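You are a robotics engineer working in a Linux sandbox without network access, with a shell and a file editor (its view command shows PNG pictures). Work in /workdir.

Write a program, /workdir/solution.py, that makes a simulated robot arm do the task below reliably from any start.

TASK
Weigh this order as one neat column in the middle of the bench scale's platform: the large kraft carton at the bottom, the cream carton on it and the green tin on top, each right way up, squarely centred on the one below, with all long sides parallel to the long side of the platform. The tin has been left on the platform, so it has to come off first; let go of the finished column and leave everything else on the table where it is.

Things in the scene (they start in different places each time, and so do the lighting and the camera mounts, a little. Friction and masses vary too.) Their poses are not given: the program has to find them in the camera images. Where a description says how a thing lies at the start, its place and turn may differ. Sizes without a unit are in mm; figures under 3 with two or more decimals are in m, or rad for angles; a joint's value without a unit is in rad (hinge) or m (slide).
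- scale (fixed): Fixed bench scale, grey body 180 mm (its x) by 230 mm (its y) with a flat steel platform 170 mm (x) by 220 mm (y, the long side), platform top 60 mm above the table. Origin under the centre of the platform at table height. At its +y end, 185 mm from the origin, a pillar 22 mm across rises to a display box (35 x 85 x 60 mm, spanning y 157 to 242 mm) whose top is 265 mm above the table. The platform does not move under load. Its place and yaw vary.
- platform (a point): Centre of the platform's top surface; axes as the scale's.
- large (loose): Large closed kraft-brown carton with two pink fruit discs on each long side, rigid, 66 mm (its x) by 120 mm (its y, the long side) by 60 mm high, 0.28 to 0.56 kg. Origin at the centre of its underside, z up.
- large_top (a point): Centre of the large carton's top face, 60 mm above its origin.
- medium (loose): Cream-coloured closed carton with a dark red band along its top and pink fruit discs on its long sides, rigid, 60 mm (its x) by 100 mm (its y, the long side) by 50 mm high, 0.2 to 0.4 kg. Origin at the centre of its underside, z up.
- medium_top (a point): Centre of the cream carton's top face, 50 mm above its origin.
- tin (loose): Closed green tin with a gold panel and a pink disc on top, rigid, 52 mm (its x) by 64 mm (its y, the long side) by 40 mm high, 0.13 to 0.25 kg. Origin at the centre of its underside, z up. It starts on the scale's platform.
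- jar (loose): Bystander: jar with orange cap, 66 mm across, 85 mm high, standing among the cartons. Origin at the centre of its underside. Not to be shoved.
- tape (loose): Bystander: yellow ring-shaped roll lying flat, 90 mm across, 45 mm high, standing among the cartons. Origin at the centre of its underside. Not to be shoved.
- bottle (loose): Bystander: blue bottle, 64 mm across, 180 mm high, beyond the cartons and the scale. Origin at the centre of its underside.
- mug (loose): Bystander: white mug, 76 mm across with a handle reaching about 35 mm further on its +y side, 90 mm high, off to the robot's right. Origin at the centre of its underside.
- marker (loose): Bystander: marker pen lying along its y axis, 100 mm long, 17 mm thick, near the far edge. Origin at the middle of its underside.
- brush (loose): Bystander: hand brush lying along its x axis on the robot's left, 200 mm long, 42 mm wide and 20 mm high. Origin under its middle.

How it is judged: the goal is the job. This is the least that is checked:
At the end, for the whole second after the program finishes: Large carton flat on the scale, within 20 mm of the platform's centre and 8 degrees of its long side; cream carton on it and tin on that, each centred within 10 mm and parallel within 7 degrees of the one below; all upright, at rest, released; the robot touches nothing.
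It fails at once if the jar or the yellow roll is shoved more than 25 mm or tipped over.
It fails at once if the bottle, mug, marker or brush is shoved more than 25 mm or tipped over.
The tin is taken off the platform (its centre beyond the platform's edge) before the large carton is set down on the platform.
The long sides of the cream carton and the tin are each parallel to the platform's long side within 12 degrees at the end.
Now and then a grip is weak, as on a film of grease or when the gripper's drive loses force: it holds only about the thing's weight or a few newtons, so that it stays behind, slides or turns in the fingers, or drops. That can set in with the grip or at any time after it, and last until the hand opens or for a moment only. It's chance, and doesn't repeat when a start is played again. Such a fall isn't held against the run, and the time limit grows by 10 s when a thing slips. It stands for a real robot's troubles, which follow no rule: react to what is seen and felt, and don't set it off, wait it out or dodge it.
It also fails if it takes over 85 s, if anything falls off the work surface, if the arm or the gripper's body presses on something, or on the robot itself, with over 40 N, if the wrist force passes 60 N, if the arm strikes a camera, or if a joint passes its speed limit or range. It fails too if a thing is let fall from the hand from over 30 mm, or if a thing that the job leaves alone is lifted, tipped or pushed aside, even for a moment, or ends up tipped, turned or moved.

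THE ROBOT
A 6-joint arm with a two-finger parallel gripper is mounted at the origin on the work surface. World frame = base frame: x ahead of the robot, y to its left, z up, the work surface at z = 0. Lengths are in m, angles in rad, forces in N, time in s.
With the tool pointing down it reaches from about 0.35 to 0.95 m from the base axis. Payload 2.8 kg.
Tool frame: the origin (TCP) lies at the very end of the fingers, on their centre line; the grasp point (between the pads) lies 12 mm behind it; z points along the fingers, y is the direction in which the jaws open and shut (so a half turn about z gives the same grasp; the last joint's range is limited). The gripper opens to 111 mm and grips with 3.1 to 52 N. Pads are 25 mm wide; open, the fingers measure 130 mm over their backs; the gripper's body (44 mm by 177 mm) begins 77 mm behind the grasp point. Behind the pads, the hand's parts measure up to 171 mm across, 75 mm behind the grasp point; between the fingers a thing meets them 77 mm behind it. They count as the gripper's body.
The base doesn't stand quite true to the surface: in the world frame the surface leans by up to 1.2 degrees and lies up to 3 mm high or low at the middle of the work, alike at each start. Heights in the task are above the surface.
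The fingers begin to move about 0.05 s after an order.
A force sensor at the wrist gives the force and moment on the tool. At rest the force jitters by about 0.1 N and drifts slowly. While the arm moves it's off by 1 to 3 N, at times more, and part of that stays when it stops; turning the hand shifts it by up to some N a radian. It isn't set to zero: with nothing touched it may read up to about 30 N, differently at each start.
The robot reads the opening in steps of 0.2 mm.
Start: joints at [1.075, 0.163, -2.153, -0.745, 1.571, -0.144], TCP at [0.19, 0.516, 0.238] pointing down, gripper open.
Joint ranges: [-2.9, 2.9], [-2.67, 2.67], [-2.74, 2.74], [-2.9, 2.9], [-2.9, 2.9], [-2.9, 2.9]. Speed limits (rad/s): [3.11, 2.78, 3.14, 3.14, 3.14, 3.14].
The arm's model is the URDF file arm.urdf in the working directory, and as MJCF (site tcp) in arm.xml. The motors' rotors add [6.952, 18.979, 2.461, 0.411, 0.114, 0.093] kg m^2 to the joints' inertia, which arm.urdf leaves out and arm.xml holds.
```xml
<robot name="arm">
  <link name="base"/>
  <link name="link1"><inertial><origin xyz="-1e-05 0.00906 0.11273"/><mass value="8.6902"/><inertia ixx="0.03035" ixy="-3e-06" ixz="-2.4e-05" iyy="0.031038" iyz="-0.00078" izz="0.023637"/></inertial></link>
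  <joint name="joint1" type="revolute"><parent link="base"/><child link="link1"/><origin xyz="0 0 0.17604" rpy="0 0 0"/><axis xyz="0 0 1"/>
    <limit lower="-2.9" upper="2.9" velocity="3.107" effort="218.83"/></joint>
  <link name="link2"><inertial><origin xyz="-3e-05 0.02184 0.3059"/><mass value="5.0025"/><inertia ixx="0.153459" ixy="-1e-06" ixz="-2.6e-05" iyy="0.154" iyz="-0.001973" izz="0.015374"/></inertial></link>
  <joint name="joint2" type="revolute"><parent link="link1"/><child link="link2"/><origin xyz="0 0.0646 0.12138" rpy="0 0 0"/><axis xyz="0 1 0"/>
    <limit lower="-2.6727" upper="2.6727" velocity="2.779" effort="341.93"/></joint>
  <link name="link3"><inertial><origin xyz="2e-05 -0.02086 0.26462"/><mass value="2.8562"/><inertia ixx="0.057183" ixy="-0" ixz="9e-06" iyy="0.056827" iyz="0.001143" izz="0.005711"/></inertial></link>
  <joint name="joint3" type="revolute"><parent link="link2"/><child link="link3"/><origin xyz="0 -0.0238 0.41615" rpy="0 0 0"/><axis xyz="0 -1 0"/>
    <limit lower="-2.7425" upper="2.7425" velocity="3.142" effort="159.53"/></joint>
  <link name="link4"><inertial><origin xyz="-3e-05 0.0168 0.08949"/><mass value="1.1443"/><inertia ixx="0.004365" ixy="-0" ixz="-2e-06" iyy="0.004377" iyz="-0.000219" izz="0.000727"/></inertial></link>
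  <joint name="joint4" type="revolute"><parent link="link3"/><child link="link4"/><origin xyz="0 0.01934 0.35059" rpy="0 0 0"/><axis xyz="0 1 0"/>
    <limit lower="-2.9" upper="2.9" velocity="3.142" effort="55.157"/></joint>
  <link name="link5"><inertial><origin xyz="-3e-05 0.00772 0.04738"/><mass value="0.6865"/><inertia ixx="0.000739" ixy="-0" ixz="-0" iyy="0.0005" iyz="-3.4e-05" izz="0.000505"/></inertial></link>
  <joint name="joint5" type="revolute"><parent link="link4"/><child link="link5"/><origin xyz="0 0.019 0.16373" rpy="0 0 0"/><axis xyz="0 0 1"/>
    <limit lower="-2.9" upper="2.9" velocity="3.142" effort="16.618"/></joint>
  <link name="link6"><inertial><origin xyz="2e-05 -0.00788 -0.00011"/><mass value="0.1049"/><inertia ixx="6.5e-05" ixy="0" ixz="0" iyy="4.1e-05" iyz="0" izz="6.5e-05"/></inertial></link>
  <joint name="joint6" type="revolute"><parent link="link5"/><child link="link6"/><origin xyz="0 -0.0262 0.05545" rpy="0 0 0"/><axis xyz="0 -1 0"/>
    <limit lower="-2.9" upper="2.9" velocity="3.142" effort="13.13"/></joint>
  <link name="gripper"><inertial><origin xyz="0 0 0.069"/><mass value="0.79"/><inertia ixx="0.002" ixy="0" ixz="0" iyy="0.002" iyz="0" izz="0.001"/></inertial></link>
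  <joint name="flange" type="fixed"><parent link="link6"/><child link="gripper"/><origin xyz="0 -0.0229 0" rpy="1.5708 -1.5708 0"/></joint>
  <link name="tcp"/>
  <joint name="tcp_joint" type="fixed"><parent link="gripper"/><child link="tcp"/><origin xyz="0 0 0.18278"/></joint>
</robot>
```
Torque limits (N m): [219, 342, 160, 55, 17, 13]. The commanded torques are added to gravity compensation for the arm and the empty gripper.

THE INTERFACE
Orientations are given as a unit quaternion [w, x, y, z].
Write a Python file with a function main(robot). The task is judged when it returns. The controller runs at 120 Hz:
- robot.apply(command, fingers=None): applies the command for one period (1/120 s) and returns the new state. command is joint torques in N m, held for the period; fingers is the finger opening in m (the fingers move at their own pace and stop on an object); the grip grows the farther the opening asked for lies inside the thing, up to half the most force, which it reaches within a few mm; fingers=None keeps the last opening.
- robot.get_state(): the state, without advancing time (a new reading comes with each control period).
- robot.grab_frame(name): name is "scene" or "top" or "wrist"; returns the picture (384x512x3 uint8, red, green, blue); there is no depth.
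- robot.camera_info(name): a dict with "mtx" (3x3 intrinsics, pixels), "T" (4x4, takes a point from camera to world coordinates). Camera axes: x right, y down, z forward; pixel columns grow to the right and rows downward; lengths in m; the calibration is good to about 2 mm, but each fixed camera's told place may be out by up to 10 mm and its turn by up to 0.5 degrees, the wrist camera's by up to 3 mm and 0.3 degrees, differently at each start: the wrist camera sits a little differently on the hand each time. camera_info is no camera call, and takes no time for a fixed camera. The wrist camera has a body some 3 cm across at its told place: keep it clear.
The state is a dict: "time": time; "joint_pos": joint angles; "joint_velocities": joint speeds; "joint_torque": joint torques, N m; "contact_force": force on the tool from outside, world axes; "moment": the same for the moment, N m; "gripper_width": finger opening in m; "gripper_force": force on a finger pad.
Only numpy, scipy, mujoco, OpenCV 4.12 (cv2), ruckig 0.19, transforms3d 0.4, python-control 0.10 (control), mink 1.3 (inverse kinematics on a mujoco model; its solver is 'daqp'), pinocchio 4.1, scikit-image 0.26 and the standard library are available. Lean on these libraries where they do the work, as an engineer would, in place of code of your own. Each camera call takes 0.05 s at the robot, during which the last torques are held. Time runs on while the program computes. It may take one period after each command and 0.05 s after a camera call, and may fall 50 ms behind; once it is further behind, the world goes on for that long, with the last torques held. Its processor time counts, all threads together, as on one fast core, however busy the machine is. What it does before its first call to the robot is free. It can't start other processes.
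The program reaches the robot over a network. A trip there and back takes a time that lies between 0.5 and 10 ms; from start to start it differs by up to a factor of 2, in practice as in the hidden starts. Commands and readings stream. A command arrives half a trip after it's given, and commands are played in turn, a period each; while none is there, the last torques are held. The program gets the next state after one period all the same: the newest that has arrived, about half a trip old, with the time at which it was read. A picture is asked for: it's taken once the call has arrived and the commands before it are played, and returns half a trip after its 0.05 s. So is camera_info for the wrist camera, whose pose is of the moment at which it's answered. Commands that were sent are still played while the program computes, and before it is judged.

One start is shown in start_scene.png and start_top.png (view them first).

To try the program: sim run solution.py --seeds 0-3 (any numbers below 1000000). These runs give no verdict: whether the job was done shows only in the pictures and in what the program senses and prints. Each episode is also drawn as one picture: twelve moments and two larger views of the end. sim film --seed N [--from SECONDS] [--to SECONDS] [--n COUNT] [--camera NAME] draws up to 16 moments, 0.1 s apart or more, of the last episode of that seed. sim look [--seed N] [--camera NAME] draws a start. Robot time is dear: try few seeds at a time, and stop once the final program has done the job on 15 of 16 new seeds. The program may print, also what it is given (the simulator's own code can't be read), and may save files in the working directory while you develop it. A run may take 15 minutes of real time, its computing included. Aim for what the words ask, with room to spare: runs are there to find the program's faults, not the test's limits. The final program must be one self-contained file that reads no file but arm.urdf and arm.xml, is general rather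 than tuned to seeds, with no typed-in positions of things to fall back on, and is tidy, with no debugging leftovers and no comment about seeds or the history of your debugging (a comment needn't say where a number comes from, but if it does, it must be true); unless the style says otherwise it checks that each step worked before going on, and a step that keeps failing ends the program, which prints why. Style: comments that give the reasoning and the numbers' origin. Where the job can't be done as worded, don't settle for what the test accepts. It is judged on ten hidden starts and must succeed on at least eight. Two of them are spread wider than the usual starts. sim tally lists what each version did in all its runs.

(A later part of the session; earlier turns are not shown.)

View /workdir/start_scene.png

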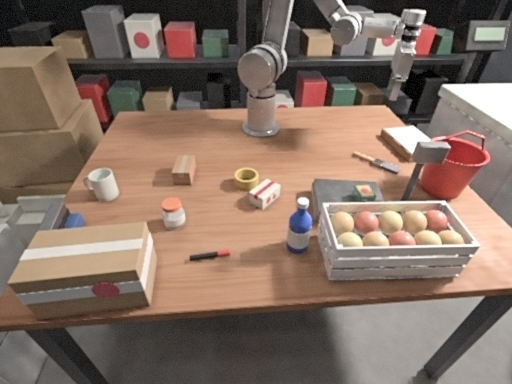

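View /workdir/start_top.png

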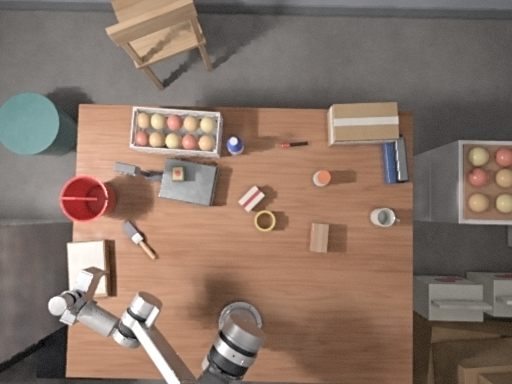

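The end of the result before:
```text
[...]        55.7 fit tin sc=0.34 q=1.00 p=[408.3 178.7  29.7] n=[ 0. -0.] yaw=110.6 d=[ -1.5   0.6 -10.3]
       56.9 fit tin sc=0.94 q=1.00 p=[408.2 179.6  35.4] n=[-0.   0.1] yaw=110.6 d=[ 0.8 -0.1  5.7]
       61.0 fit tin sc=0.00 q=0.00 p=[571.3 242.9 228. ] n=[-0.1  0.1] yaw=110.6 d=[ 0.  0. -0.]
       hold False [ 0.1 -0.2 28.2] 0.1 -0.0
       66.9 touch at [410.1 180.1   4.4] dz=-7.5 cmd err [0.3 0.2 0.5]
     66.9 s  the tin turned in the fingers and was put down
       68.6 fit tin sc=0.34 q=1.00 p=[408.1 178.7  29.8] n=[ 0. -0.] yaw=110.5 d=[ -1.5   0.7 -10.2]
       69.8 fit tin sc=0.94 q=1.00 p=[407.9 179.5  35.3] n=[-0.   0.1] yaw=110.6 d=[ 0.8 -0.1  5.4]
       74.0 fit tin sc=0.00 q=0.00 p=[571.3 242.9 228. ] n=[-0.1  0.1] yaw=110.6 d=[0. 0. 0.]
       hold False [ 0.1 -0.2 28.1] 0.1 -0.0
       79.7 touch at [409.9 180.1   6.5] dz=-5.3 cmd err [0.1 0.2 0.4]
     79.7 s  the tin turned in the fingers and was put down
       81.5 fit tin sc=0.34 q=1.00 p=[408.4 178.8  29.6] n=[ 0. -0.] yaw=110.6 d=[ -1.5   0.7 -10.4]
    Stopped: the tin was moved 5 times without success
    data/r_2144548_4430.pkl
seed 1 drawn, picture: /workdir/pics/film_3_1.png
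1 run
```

```bash
cd /workdir; python3 dev/show.py data/r_2144548_4430.pkl 0 43
```

View /workdir/m.png

View /workdir/p.png

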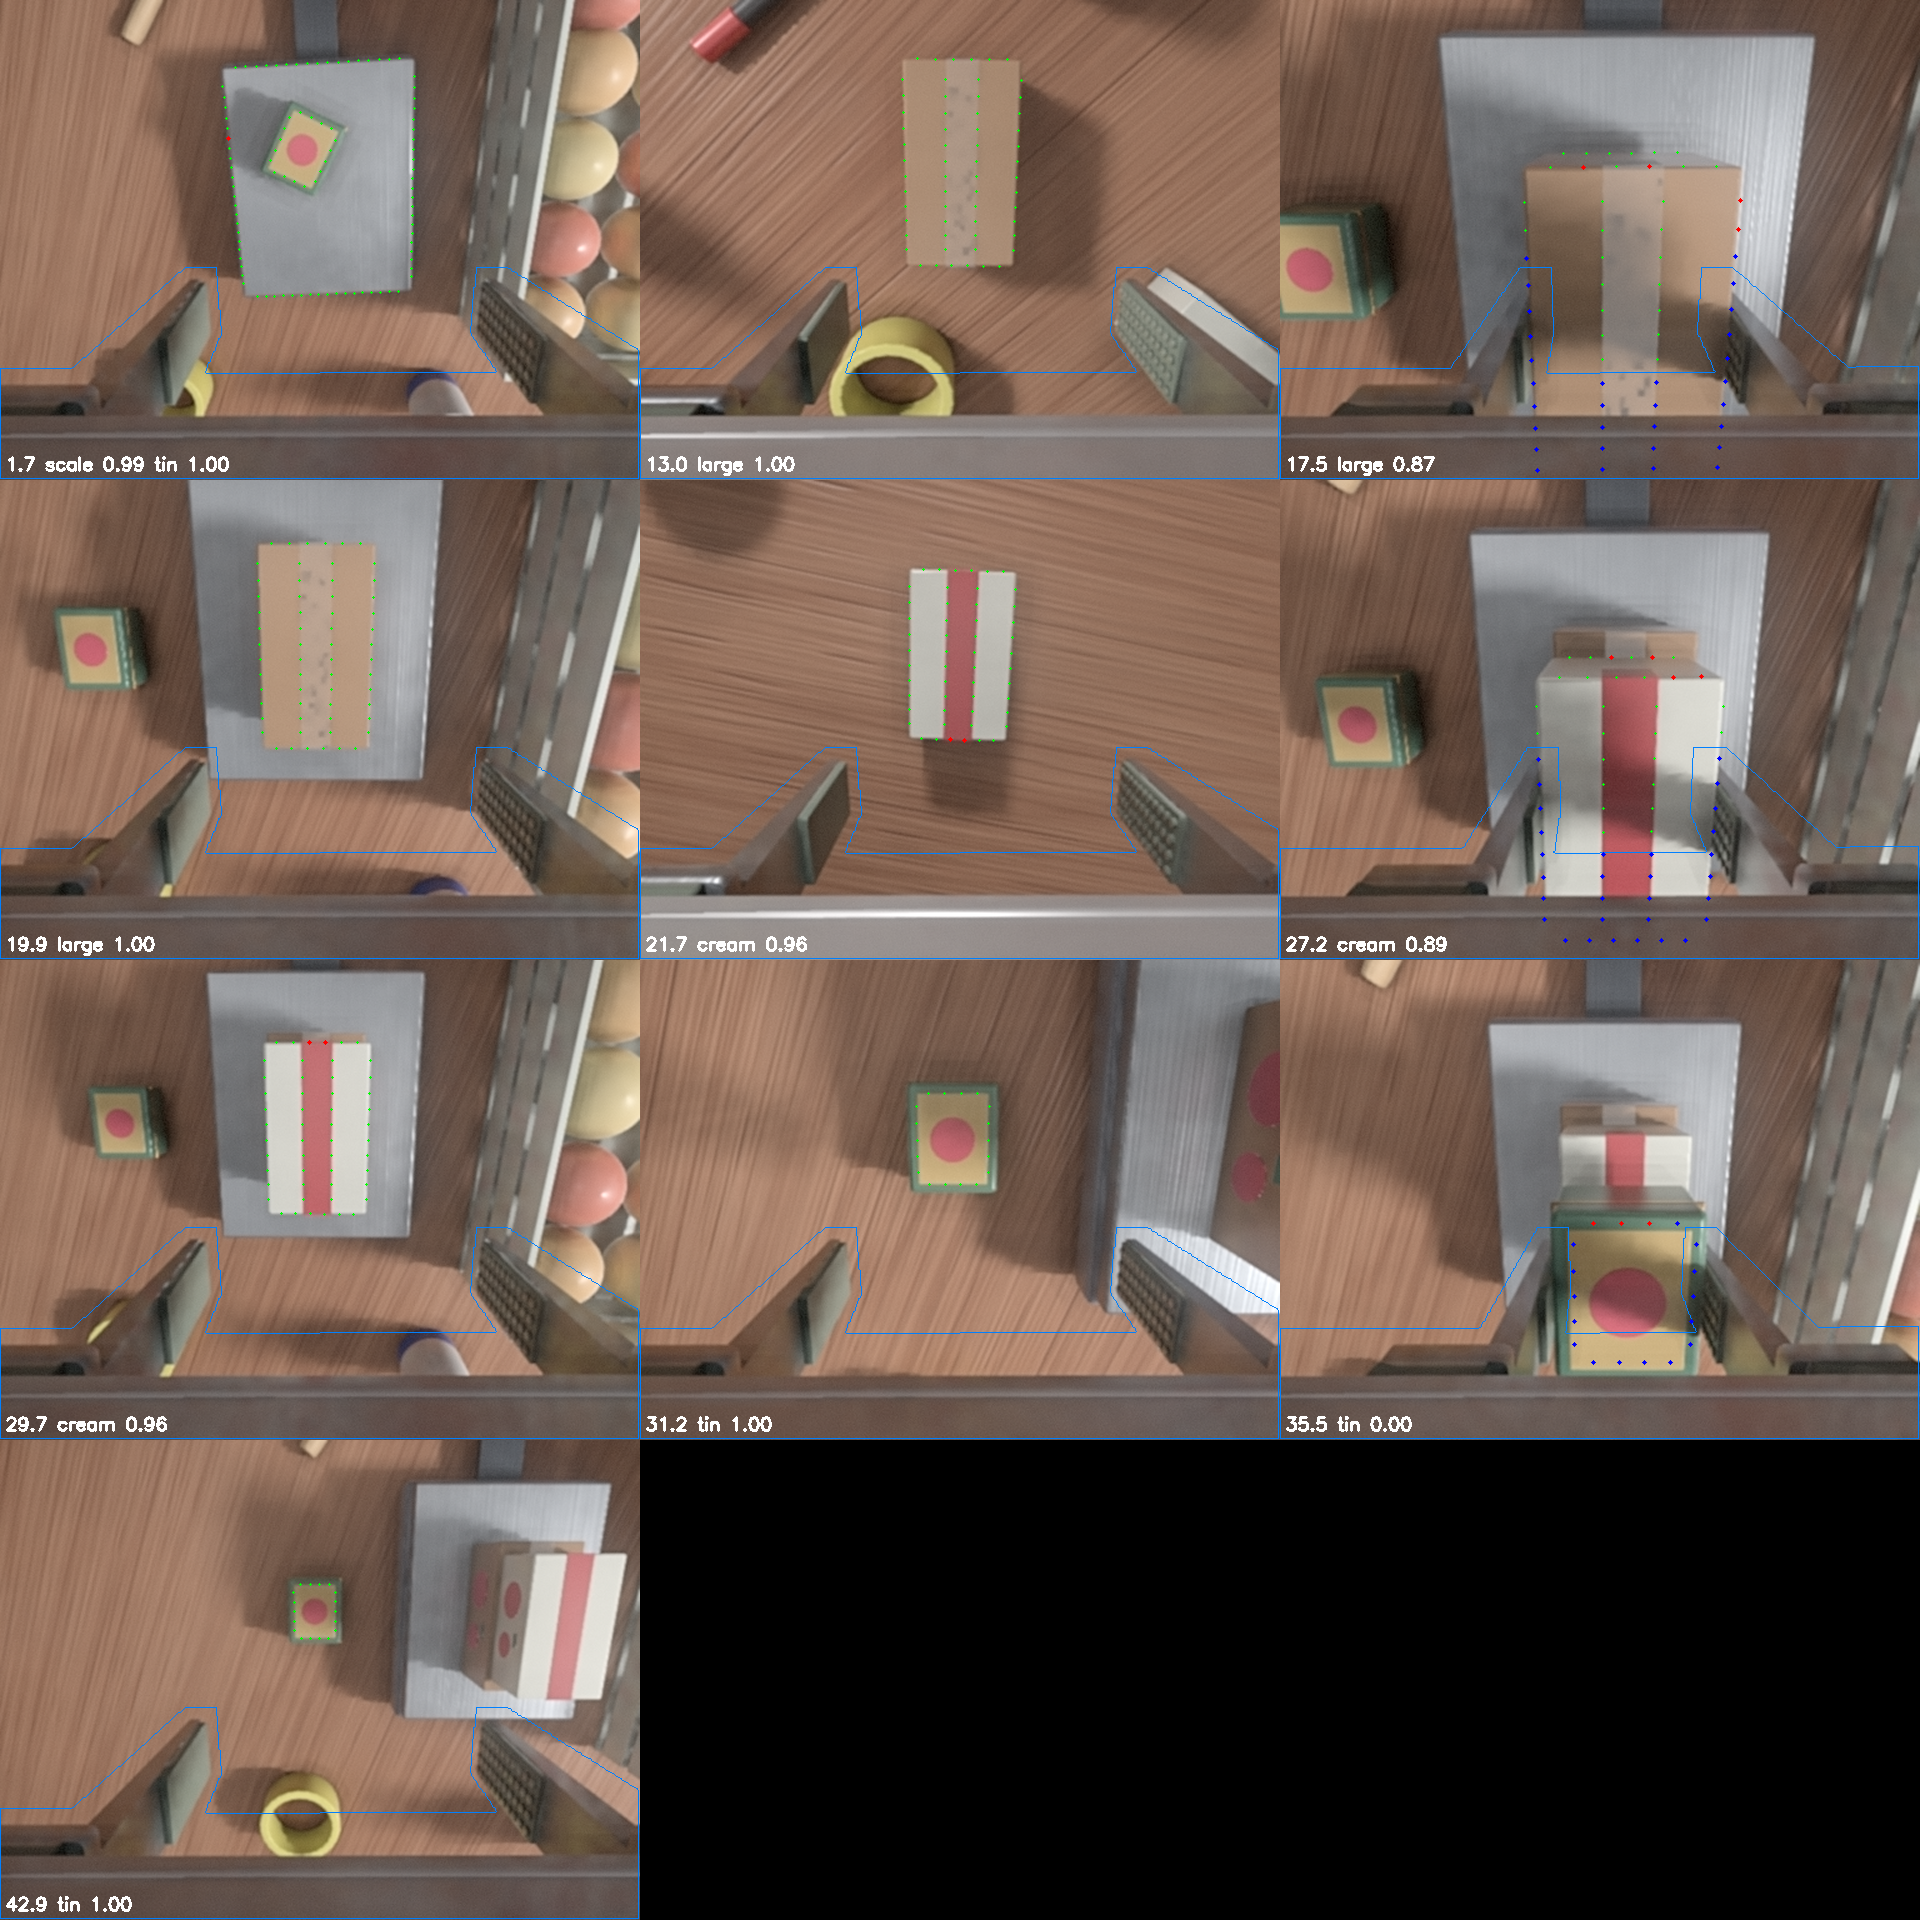

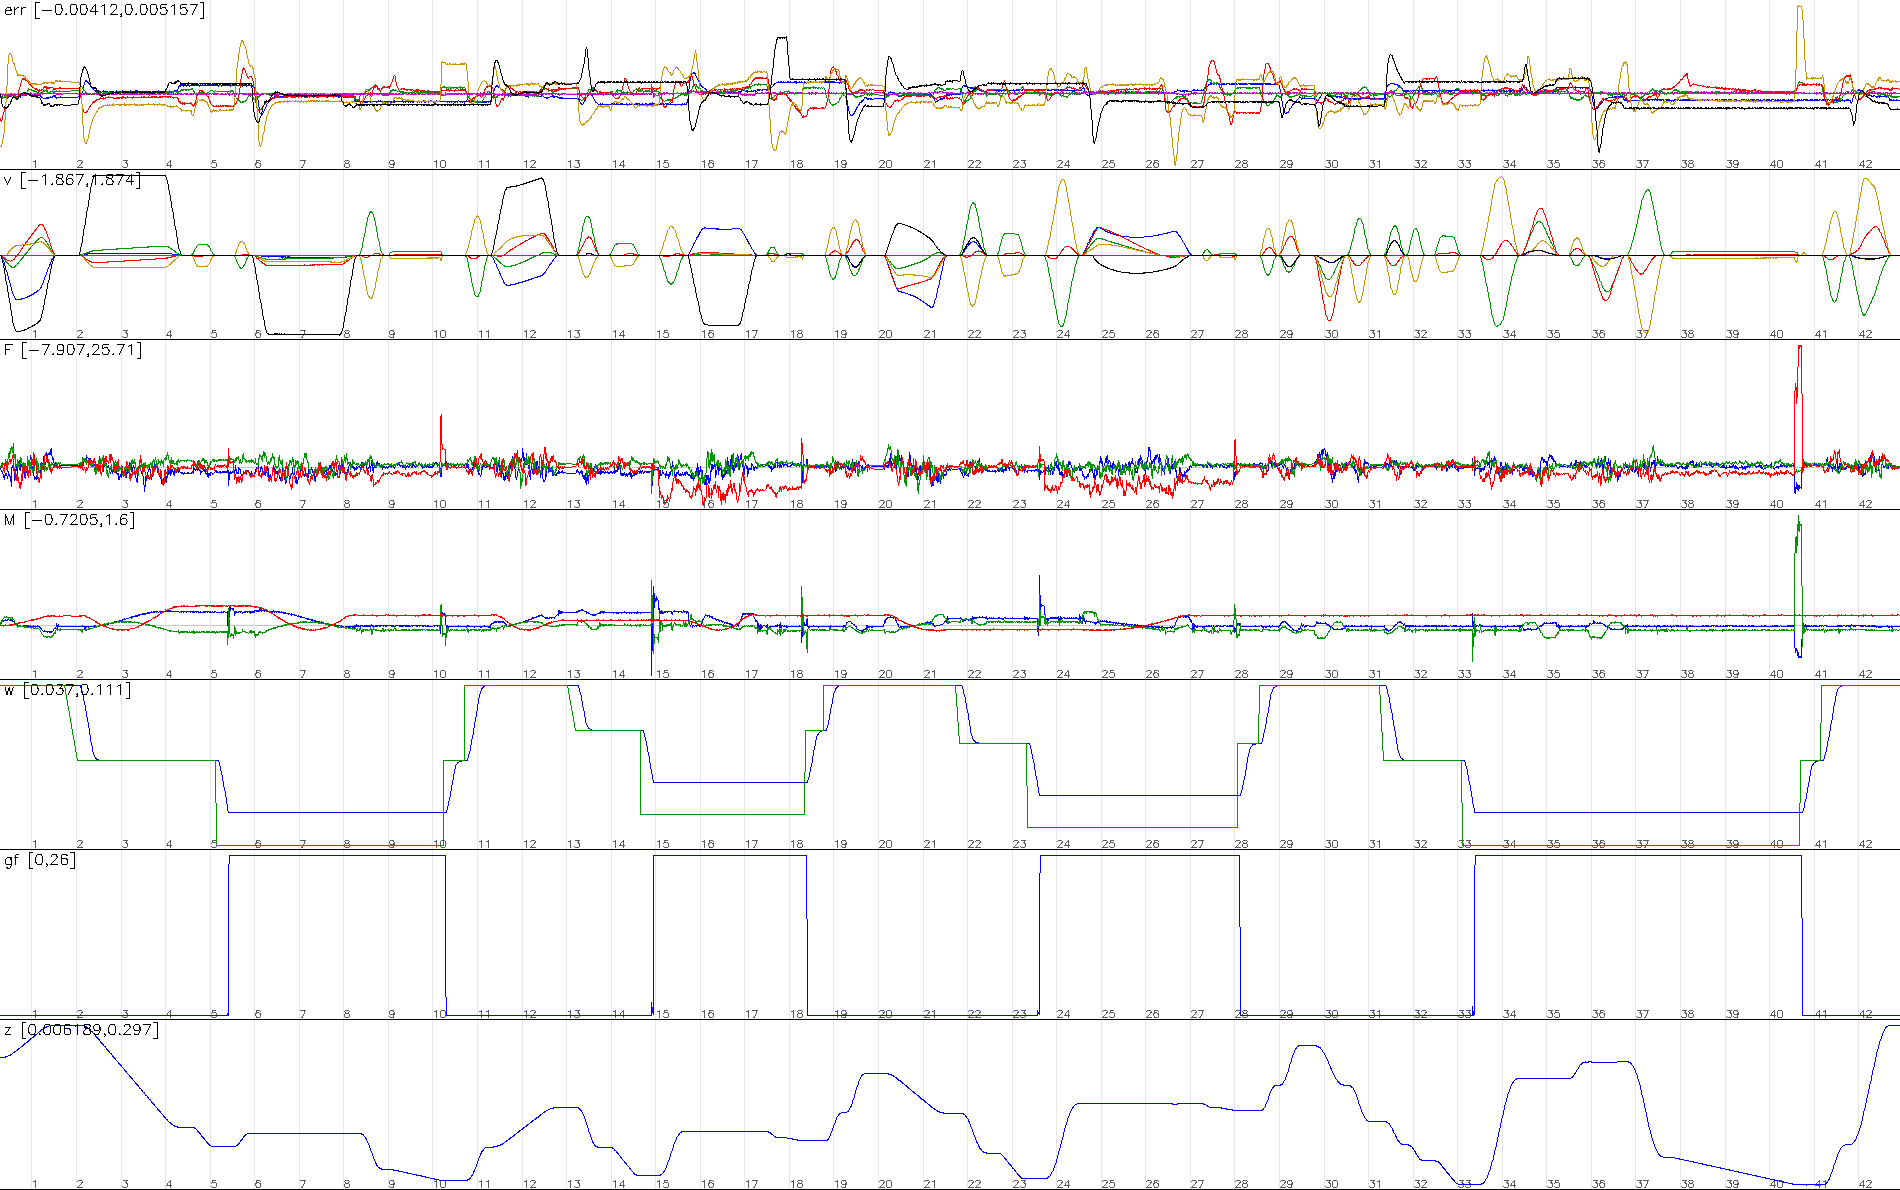

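```bash
cd /workdir; python3 - <<'E'
import sys; sys.path.insert(0,'dev'); from ed import Ed
r=Ed()
r('outline(0.054, 0.042), depth','outline(0.0535, 0.0415), depth')
r.span('def hand_in_view','def cells','''def hand_in_view(opening, holding):
    """Convex pieces of the hand that hide part of a wrist picture, sized to match the pictures."""
    body = box_corners((-0.017, 0.017), (-0.2, 0.2), (0.089, 0.12))
    if holding:  # the fingers are then beside the top face and hide none of it
        return [body]
    inner = opening / 2 - 0.002
    finger = box_corners((-0.013, 0.013), (inner, inner + 0.013), (0.0, 0.090))
    return [body, finger, finger * [1, -1, 1]]


''')
r('''        blockers = [transform(hand, piece) for piece in hand_in_view(self.arm.state["gripper_width"])]
''','''        blockers = [transform(hand, piece) for piece in hand_in_view(self.arm.state["gripper_width"], self.held)]
''')
r('''        for points in blockers:
            cv2.fillConvexPoly(self.open, cv2.convexHull(self.project(points).astype(np.int32)), 0)
''','''        for points in blockers:
            self.ignore(points)

    def ignore(self, points):
        """Leave out the part of the picture that the hull of some world points covers."""
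        cv2.fillConvexPoly(self.open, cv2.convexHull(self.project(points).astype(np.int32)), 0)
''')
r('''    def on_platform(self, thing):
        """Whether any part of the thing might be over the platform."""
        return np.any(footprint(solids(thing, self.poses[thing])[0]) & footprint(solids(SCALE, self.poses[SCALE])[0]))
''','''    def overlap(self, *things):
        """Whether two things overlap as seen from above (of the scale only the body counts)."""
        first, second = (footprint(solids(thing, self.poses[thing])[0]) for thing in things)
        return np.any(first & second)
''')
r('''    def heights(self, without=()):
        heights = self.clutter.copy()''','''    def heights(self, without=(), clutter=True):
        heights = self.clutter * clutter''')
r('''GAP = 0.015  # kept beside and above everything on the way; covers the table's lean at the work
''','''GAP = 0.015  # kept beside and above everything on the way; covers the table's lean and map errors
SAG = 0.010  # kept under a load on top of that, in case it slides down in the fingers
''')
r('''FALLEN = np''','''FIXED = np.array([0.01, 0.01, 0.008, 0.002, 0.002, 0.1])  # the platform's bevel would fake a tilt
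FALLEN = np''')
r('TRIES = 5','TRIES = 6  # moves of any one thing; the tin needs two if all goes well')
r('''        pose, quality = view.fit(thing, guess, LYING_FLAT)
''','''        pose, quality = view.fit(thing, guess, FIXED if thing is SCALE else LYING_FLAT)
''')
r('score < 0.45 or','score < 0.3 or')
r('''        self.stack_yaw = None  #''','''        self.shaken = False    # something fell near the column since it was last seen
        self.stack_yaw = None  #''')
r.span('    def search(self, thing):\n        """Find a thing that may','    # ---- moving','''    def search(self, thing):
        """Find a thing that may have fallen: near its last place, or else with the top camera."""
        floors = [0.0] + [self.poses[below][2, 3] for below in (SCALE, *self.column) if below is not thing]
        tops = [floor + thing.size[2] for floor in floors]
        ruled_out = []
        for _ in range(3):
            place = self.poses[thing][:2, 3]
            view = self.look_at([*place, tops[0]], self.nearest_yaw(self.arm.pose[3], place), 0.42)
            if self.measure(view, thing, 0.11, tops):
                self.measured.discard(thing)  # seen only from afar
                return
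            ruled_out.append(transform(frame(*(place - self.table.top_error), tops[0]), thing.corners()))
            self.travel(self.home)
            view = self.top_view()
            for points in ruled_out:
                view.ignore(points)
            pose = self.table.search(view, thing)
            if pose is None:
                break
            pose[:2, 3] += self.table.top_error
            self.poses[thing] = pose
        raise Failure(f"the {thing.name} is not to be seen right way up")

    def measure_hold(self):
        """Measure how the held thing sits in the hand; False if it cannot be made out."""
        view = self.wrist_view()
        self.check_not_dropped()
        hand = self.arm.hand()
        # The pads leave it free only to slide and to turn about the jaws' axis.
        spread = np.r_[0.01, 0.01, 0.01, np.where(abs(self.in_hand[1, :3]) > 0.7, 0.1, 0.01)]
        best = (None, 0.0)
        for slide, turn in product((0, 0.010, 0.020), np.radians([0, 12, -12, 24, -24])):
            turned = np.eye(4)
            turned[:3, :3] = Rotation.from_rotvec([0, turn, 0]).as_matrix()
            guess = hand @ frame(z=PAD_HEIGHT) @ turned @ frame(z=-PAD_HEIGHT - slide) @ self.in_hand
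            best = max(best, view.fit(self.held, guess, spread, (12, 6, 3)), key=lambda fit: fit[1])
            if best[1] > 0.8:
                break
        if best[1] < GOOD_FIT:
            return False
        self.in_hand = np.linalg.inv(hand) @ best[0]
        return True

''')
r('from dataclasses import dataclass\n','from dataclasses import dataclass\nfrom itertools import product\n')
r('FULLY_OPEN = 0.111\n','FULLY_OPEN = 0.111\nPAD_HEIGHT = 0.012  # middle of the pads above the TCP\n')
r('def travel(self, goal, sag=0.0):','def travel(self, goal, sag=SAG):')
r.span('    def plan_grip','    def let_go','''    def plan_grip(self, thing, clutter=True):
        """The grip with the most room round the hand; the plain one unless something is near."""
        pose = self.poses[thing]
        heights = self.table.heights([thing], clutter)
        options, rooms = [], {}
        for quarter, depth, shift in product(range(-4, 5), (thing.depth, 0.020), (0, 0.012, -0.012)):
            yaw = yaw_of(pose) + quarter * np.pi / 2
            width = thing.size[0 if quarter % 2 else 1]
            if width > FULLY_OPEN - 0.01 or not self.wrist_can_take(yaw, pose[:2, 3]):
                continue
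            opening = min(width + 0.024, FULLY_OPEN)
            place = transform(frame(*transform(pose, [0, 0, -depth]), yaw), [shift, 0, 0])
            room = GAP
            for part in hand_parts(opening):
                level = round(place[2] + part[0, 2] - 0.004, 3)
                if level not in rooms:
                    rooms[level] = distance_to(heights > max(level, 0))
                room = min(room, rooms[level][cells(transform(frame(*place, yaw), part))].min())
            # Each departure from the plain grip must buy a few mm of room.
            merit = (room - 0.005 * (quarter % 2) - 0.003 * (depth != thing.depth) - 0.004 * (shift != 0)
                     - 0.001 * abs(yaw - self.stack_yaw))
            if room >= CELL:
                options.append((merit, Grip(np.r_[place, yaw], width, opening, room)))
        if options:
            return max(options, key=lambda option: option[0])[1]
        if clutter:  # a deep shadow can pass for clutter, and the way down is guarded by force
            return self.plan_grip(thing, clutter=False)
        raise Failure(f"there is no room for the hand at the {thing.name}")

    def pick(self, thing):
        """Grip a thing, lift it a little and make sure that it came along."""
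        if thing not in self.measured:
            self.locate(thing, self.plan_grip(thing).pose[3])
        grip = self.plan_grip(thing)
        self.arm.opening = grip.opening
        self.travel(grip.pose)
        self.arm.move_fingers(grip.opening)
        self.measured.discard(thing)
        above = self.arm.pose[2]
        if not self.arm.move_to_height(grip.pose[2], 0.10, 1.0, self.guard(10.0)):
            self.arm.move_to_height(above, 0.2, 1.0, lambda: False)
            raise Mishap(f"the fingers met something on the way down to the {thing.name}")
        self.arm.move_fingers(grip.width - 0.015)  # well inside: full grip, and a loss shows at once
        if abs(self.arm.state["gripper_width"] - grip.width) > 0.004:
            self.arm.move_fingers(grip.opening)
            raise Mishap(f"the fingers did not close squarely on the {thing.name}")
        self.held, self.grip, self.arm.payload = thing, grip, thing.mass
        self.in_hand = gripped = np.linalg.inv(self.arm.hand()) @ self.poses[thing]
        self.go_to_height(grip.pose[2] + 0.015)
        if not self.measure_hold() or gripped[2, 3] - self.in_hand[2, 3] > 0.007:
            self.touch_down(grip.pose[2] + 0.005, TOUCH_FORCE)
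            raise Mishap(f"the {thing.name} slid in the fingers and was put back")

''')
r('''    opening: float    # for going in and out
''','''    opening: float    # for going in and out
    room: float       # between the hand and the nearest other thing, counted up to GAP
''')
r('''KNOCK_FORCE = 25.0''','''TOUCH_FORCE = 5.0   # over the sensor's 1 to 3 N of error in motion
KNOCK_FORCE = 25.0''')
r.span('    def hand_pose_for','    def touch_down','''    def hand_pose_for(self, place, yaw):
        """The hand pose that stands the held thing at `place` with its long side along `yaw`."""
        # The wrap takes a plain grip to 0 and a grip on the short sides to a quarter turn.
        hand_yaw = yaw - wrap_half_turn(yaw_of(self.in_hand) - np.pi / 4) - np.pi / 4
        underside = transform(self.in_hand, [0, 0, -self.held.size[2]])
        underside[2] = transform(self.in_hand, self.held.corners())[:, 2].min()
        return np.r_[transform(frame(*place, hand_yaw), -underside), hand_yaw]

''')
r.span('    def put_aside','    def goal_for','''    def put_aside(self, crooked=False):
        """Put the held thing on the table by the scale; a crooked one is pressed flat first."""
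        place = self.poses[SCALE][:3, 3] - [0, 0, SCALE.size[2]]
        goal = self.hand_pose_for([*self.table.free_spot(self.held, place), place[2]], self.stack_yaw)
        self.travel(goal, sag=0.03 if crooked else SAG)
        if crooked:
            self.touch_down(place[2] + self.held.size[2] - self.held.depth, 12.0)
        else:
            self.set_down(lambda: self.hand_pose_for([*place_xy, place[2]], self.stack_yaw))

'''.replace('''        goal = self.hand_pose_for([*self.table.free_spot(self.held, place), place[2]], self.stack_yaw)
        self.travel(goal, sag=0.03 if crooked else SAG)
        if crooked:
            self.touch_down(place[2] + self.held.size[2] - self.held.depth, 12.0)
        else:
            self.set_down(lambda: self.hand_pose_for([*place_xy, place[2]], self.stack_yaw))
''','''        place[:2] = self.table.free_spot(self.held, place)
        self.travel(self.hand_pose_for(place, self.stack_yaw), sag=0.03 if crooked else SAG)
        if crooked or not self.set_down(place):
            self.touch_down(place[2] + self.held.size[2] - self.held.depth, 12.0)
''').replace('''    def put_aside''','''    def set_down(self, place):
        """From just above `place`, stand the held thing on it; False if it hangs too crooked.

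        Up to 20 degrees it is let go on its lowest edge: its middle then sinks 20 mm at most.
        """
        if not self.measure_hold() or tilt_of(self.in_hand) > np.radians(20):
            return False
        goal = self.hand_pose_for(place, self.stack_yaw)
        near = np.linspace(self.arm.pose, goal + [0, 0, 0.008, 0], 6)
        if not self.arm.follow(near, 0.06, 1.0, self.guard(2 * TOUCH_FORCE)):
            self.check_not_dropped()
            self.let_go()  # it slid since the picture and is down already
        else:
            self.touch_down(goal[2], TOUCH_FORCE)
        return True

    def put_aside'''))
r.span('    def goal_for','def main','''    # ---- the column

    def place_for(self, thing):
        """The middle of the top of what the thing belongs on."""
        layer = ORDER.index(thing)
        return self.poses[ORDER[layer - 1] if layer else SCALE][:3, 3]

    def errors_of(self, thing):
        """How far a thing is from its place sideways and in height, and from its direction."""
        pose = self.poses[thing]
        offset = transform(pose, [0, 0, -thing.size[2]]) - self.place_for(thing)
        return np.hypot(*offset[:2]), abs(offset[2]), abs(wrap_half_turn(yaw_of(pose) - self.stack_yaw))

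    def check_layer(self, thing):
        """Look at a layer from above and say whether it is in place."""
        self.locate(thing, self.stack_yaw)
        offset, rise, turn = self.errors_of(thing)
        good = offset < OFFSET_LIMIT and rise < 0.010 and turn < TURN_LIMIT
        self.report(f"{thing.name} {'in' if good else 'out of'} place, "
                    f"{1000 * offset:.1f} mm and {np.degrees(turn):.1f} degrees off")
        return good

    def stack(self, thing):
        self.pick(thing)
        self.travel(self.hand_pose_for(self.place_for(thing), self.stack_yaw))
        if not self.set_down(self.place_for(thing)):
            self.put_aside(crooked=True)
            self.shaken = True
            raise Mishap(f"the {thing.name} turned in the fingers and was put aside")
        if self.check_layer(thing):
            self.column.append(thing)

    def clear(self, thing):
        self.pick(thing)
        self.put_aside()
        self.report(f"{thing.name} taken off the platform")

    def recover(self, thing):
        """Find a thing after a mishap, and judge whether it can have shifted the column."""
        left_at = self.poses[thing][:2, 3]
        self.search(thing)
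        offset, rise, _ = self.errors_of(thing)
        landed_in_place = offset < 0.012 and rise < 0.015
        if np.linalg.norm(left_at - self.poses[SCALE][:2, 3]) < 0.15 and not landed_in_place:
            self.shaken = True

    def next_move(self):
        """What to do with which thing. Later layers leave the platform first, the highest first."""
        while True:
            loose = ORDER[len(self.column):]
            self.shaken = self.shaken and bool(self.column)
            in_the_way = [thing for thing in loose[1:] if self.table.overlap(thing, SCALE)]
            if self.shaken:  # the column's top must be bared to be seen
                in_the_way += [thing for thing in loose if self.table.overlap(thing, self.column[-1])]
            if in_the_way:
                return self.clear, max(in_the_way, key=lambda thing: self.poses[thing][2, 3])
            if not self.shaken:
                return self.stack, loose[0]
            if self.check_layer(self.column[-1]):
                self.shaken = False
            else:
                self.column.pop()

    def run(self):
        self.measure_scale()
        moves = dict.fromkeys(ORDER, 0)
        while len(self.column) < len(ORDER):
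            move, thing = self.next_move()
            moves[thing] += 1
            if moves[thing] > TRIES:
                raise Failure(f"the {thing.name} is not in place after {TRIES} tries")
            try:
                move(thing)
            except Mishap as mishap:
                self.report(mishap)
                self.recover(thing)


''')
r.save()
h=Ed('dev/hooks.py')
h.span('def _pg','_wrap(Job,\'plan_grip','''def _pg(o,s,th,**k):
    g=o(s,th,**k)
    if g.room<0.0149 or g.width!=th.size[1] or k or abs(s.poses[th][2,3]-g.pose[2]-th.depth)>.002: print(f"   grip {th.name} room={g.room*1000:.0f} w={g.width} {np.round(g.pose,3)} {k}")
    return g
''')
h("'check_hold'","'measure_hold'")
h.save()
E
python3 - <<'E'
import sys,pickle,numpy as np,cv2
sys.path[:0]=['/workdir','/workdir/dev']; import os; os.chdir('/workdir'); import solution as S, show
V,L=pickle.load(open('data/r_2144548_4430.pkl','rb'))
import mujoco
m=mujoco.MjModel.from_xml_path('arm.xml');d=mujoco.MjData(m)
o=[]
for r in V[1:10]:
    i=np.argmin(abs(L[:,0]-r['t'])); d.qpos[:]=L[i,7:13]; mujoco.mj_kinematics(m,d); T=np.eye(4);T[:3,:3]=d.site_xmat[0].reshape(3,3);T[:3,3]=d.site_xpos[0]; H=T@S.FINGERS_DOWN
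    r['b']=[S.transform(H,p) for p in S.hand_in_view(L[i,22],L[i,23]>1)]
    o.append(show.draw(r,True))
show.sheet(o,'m.png')
E
```

View /workdir/m.png

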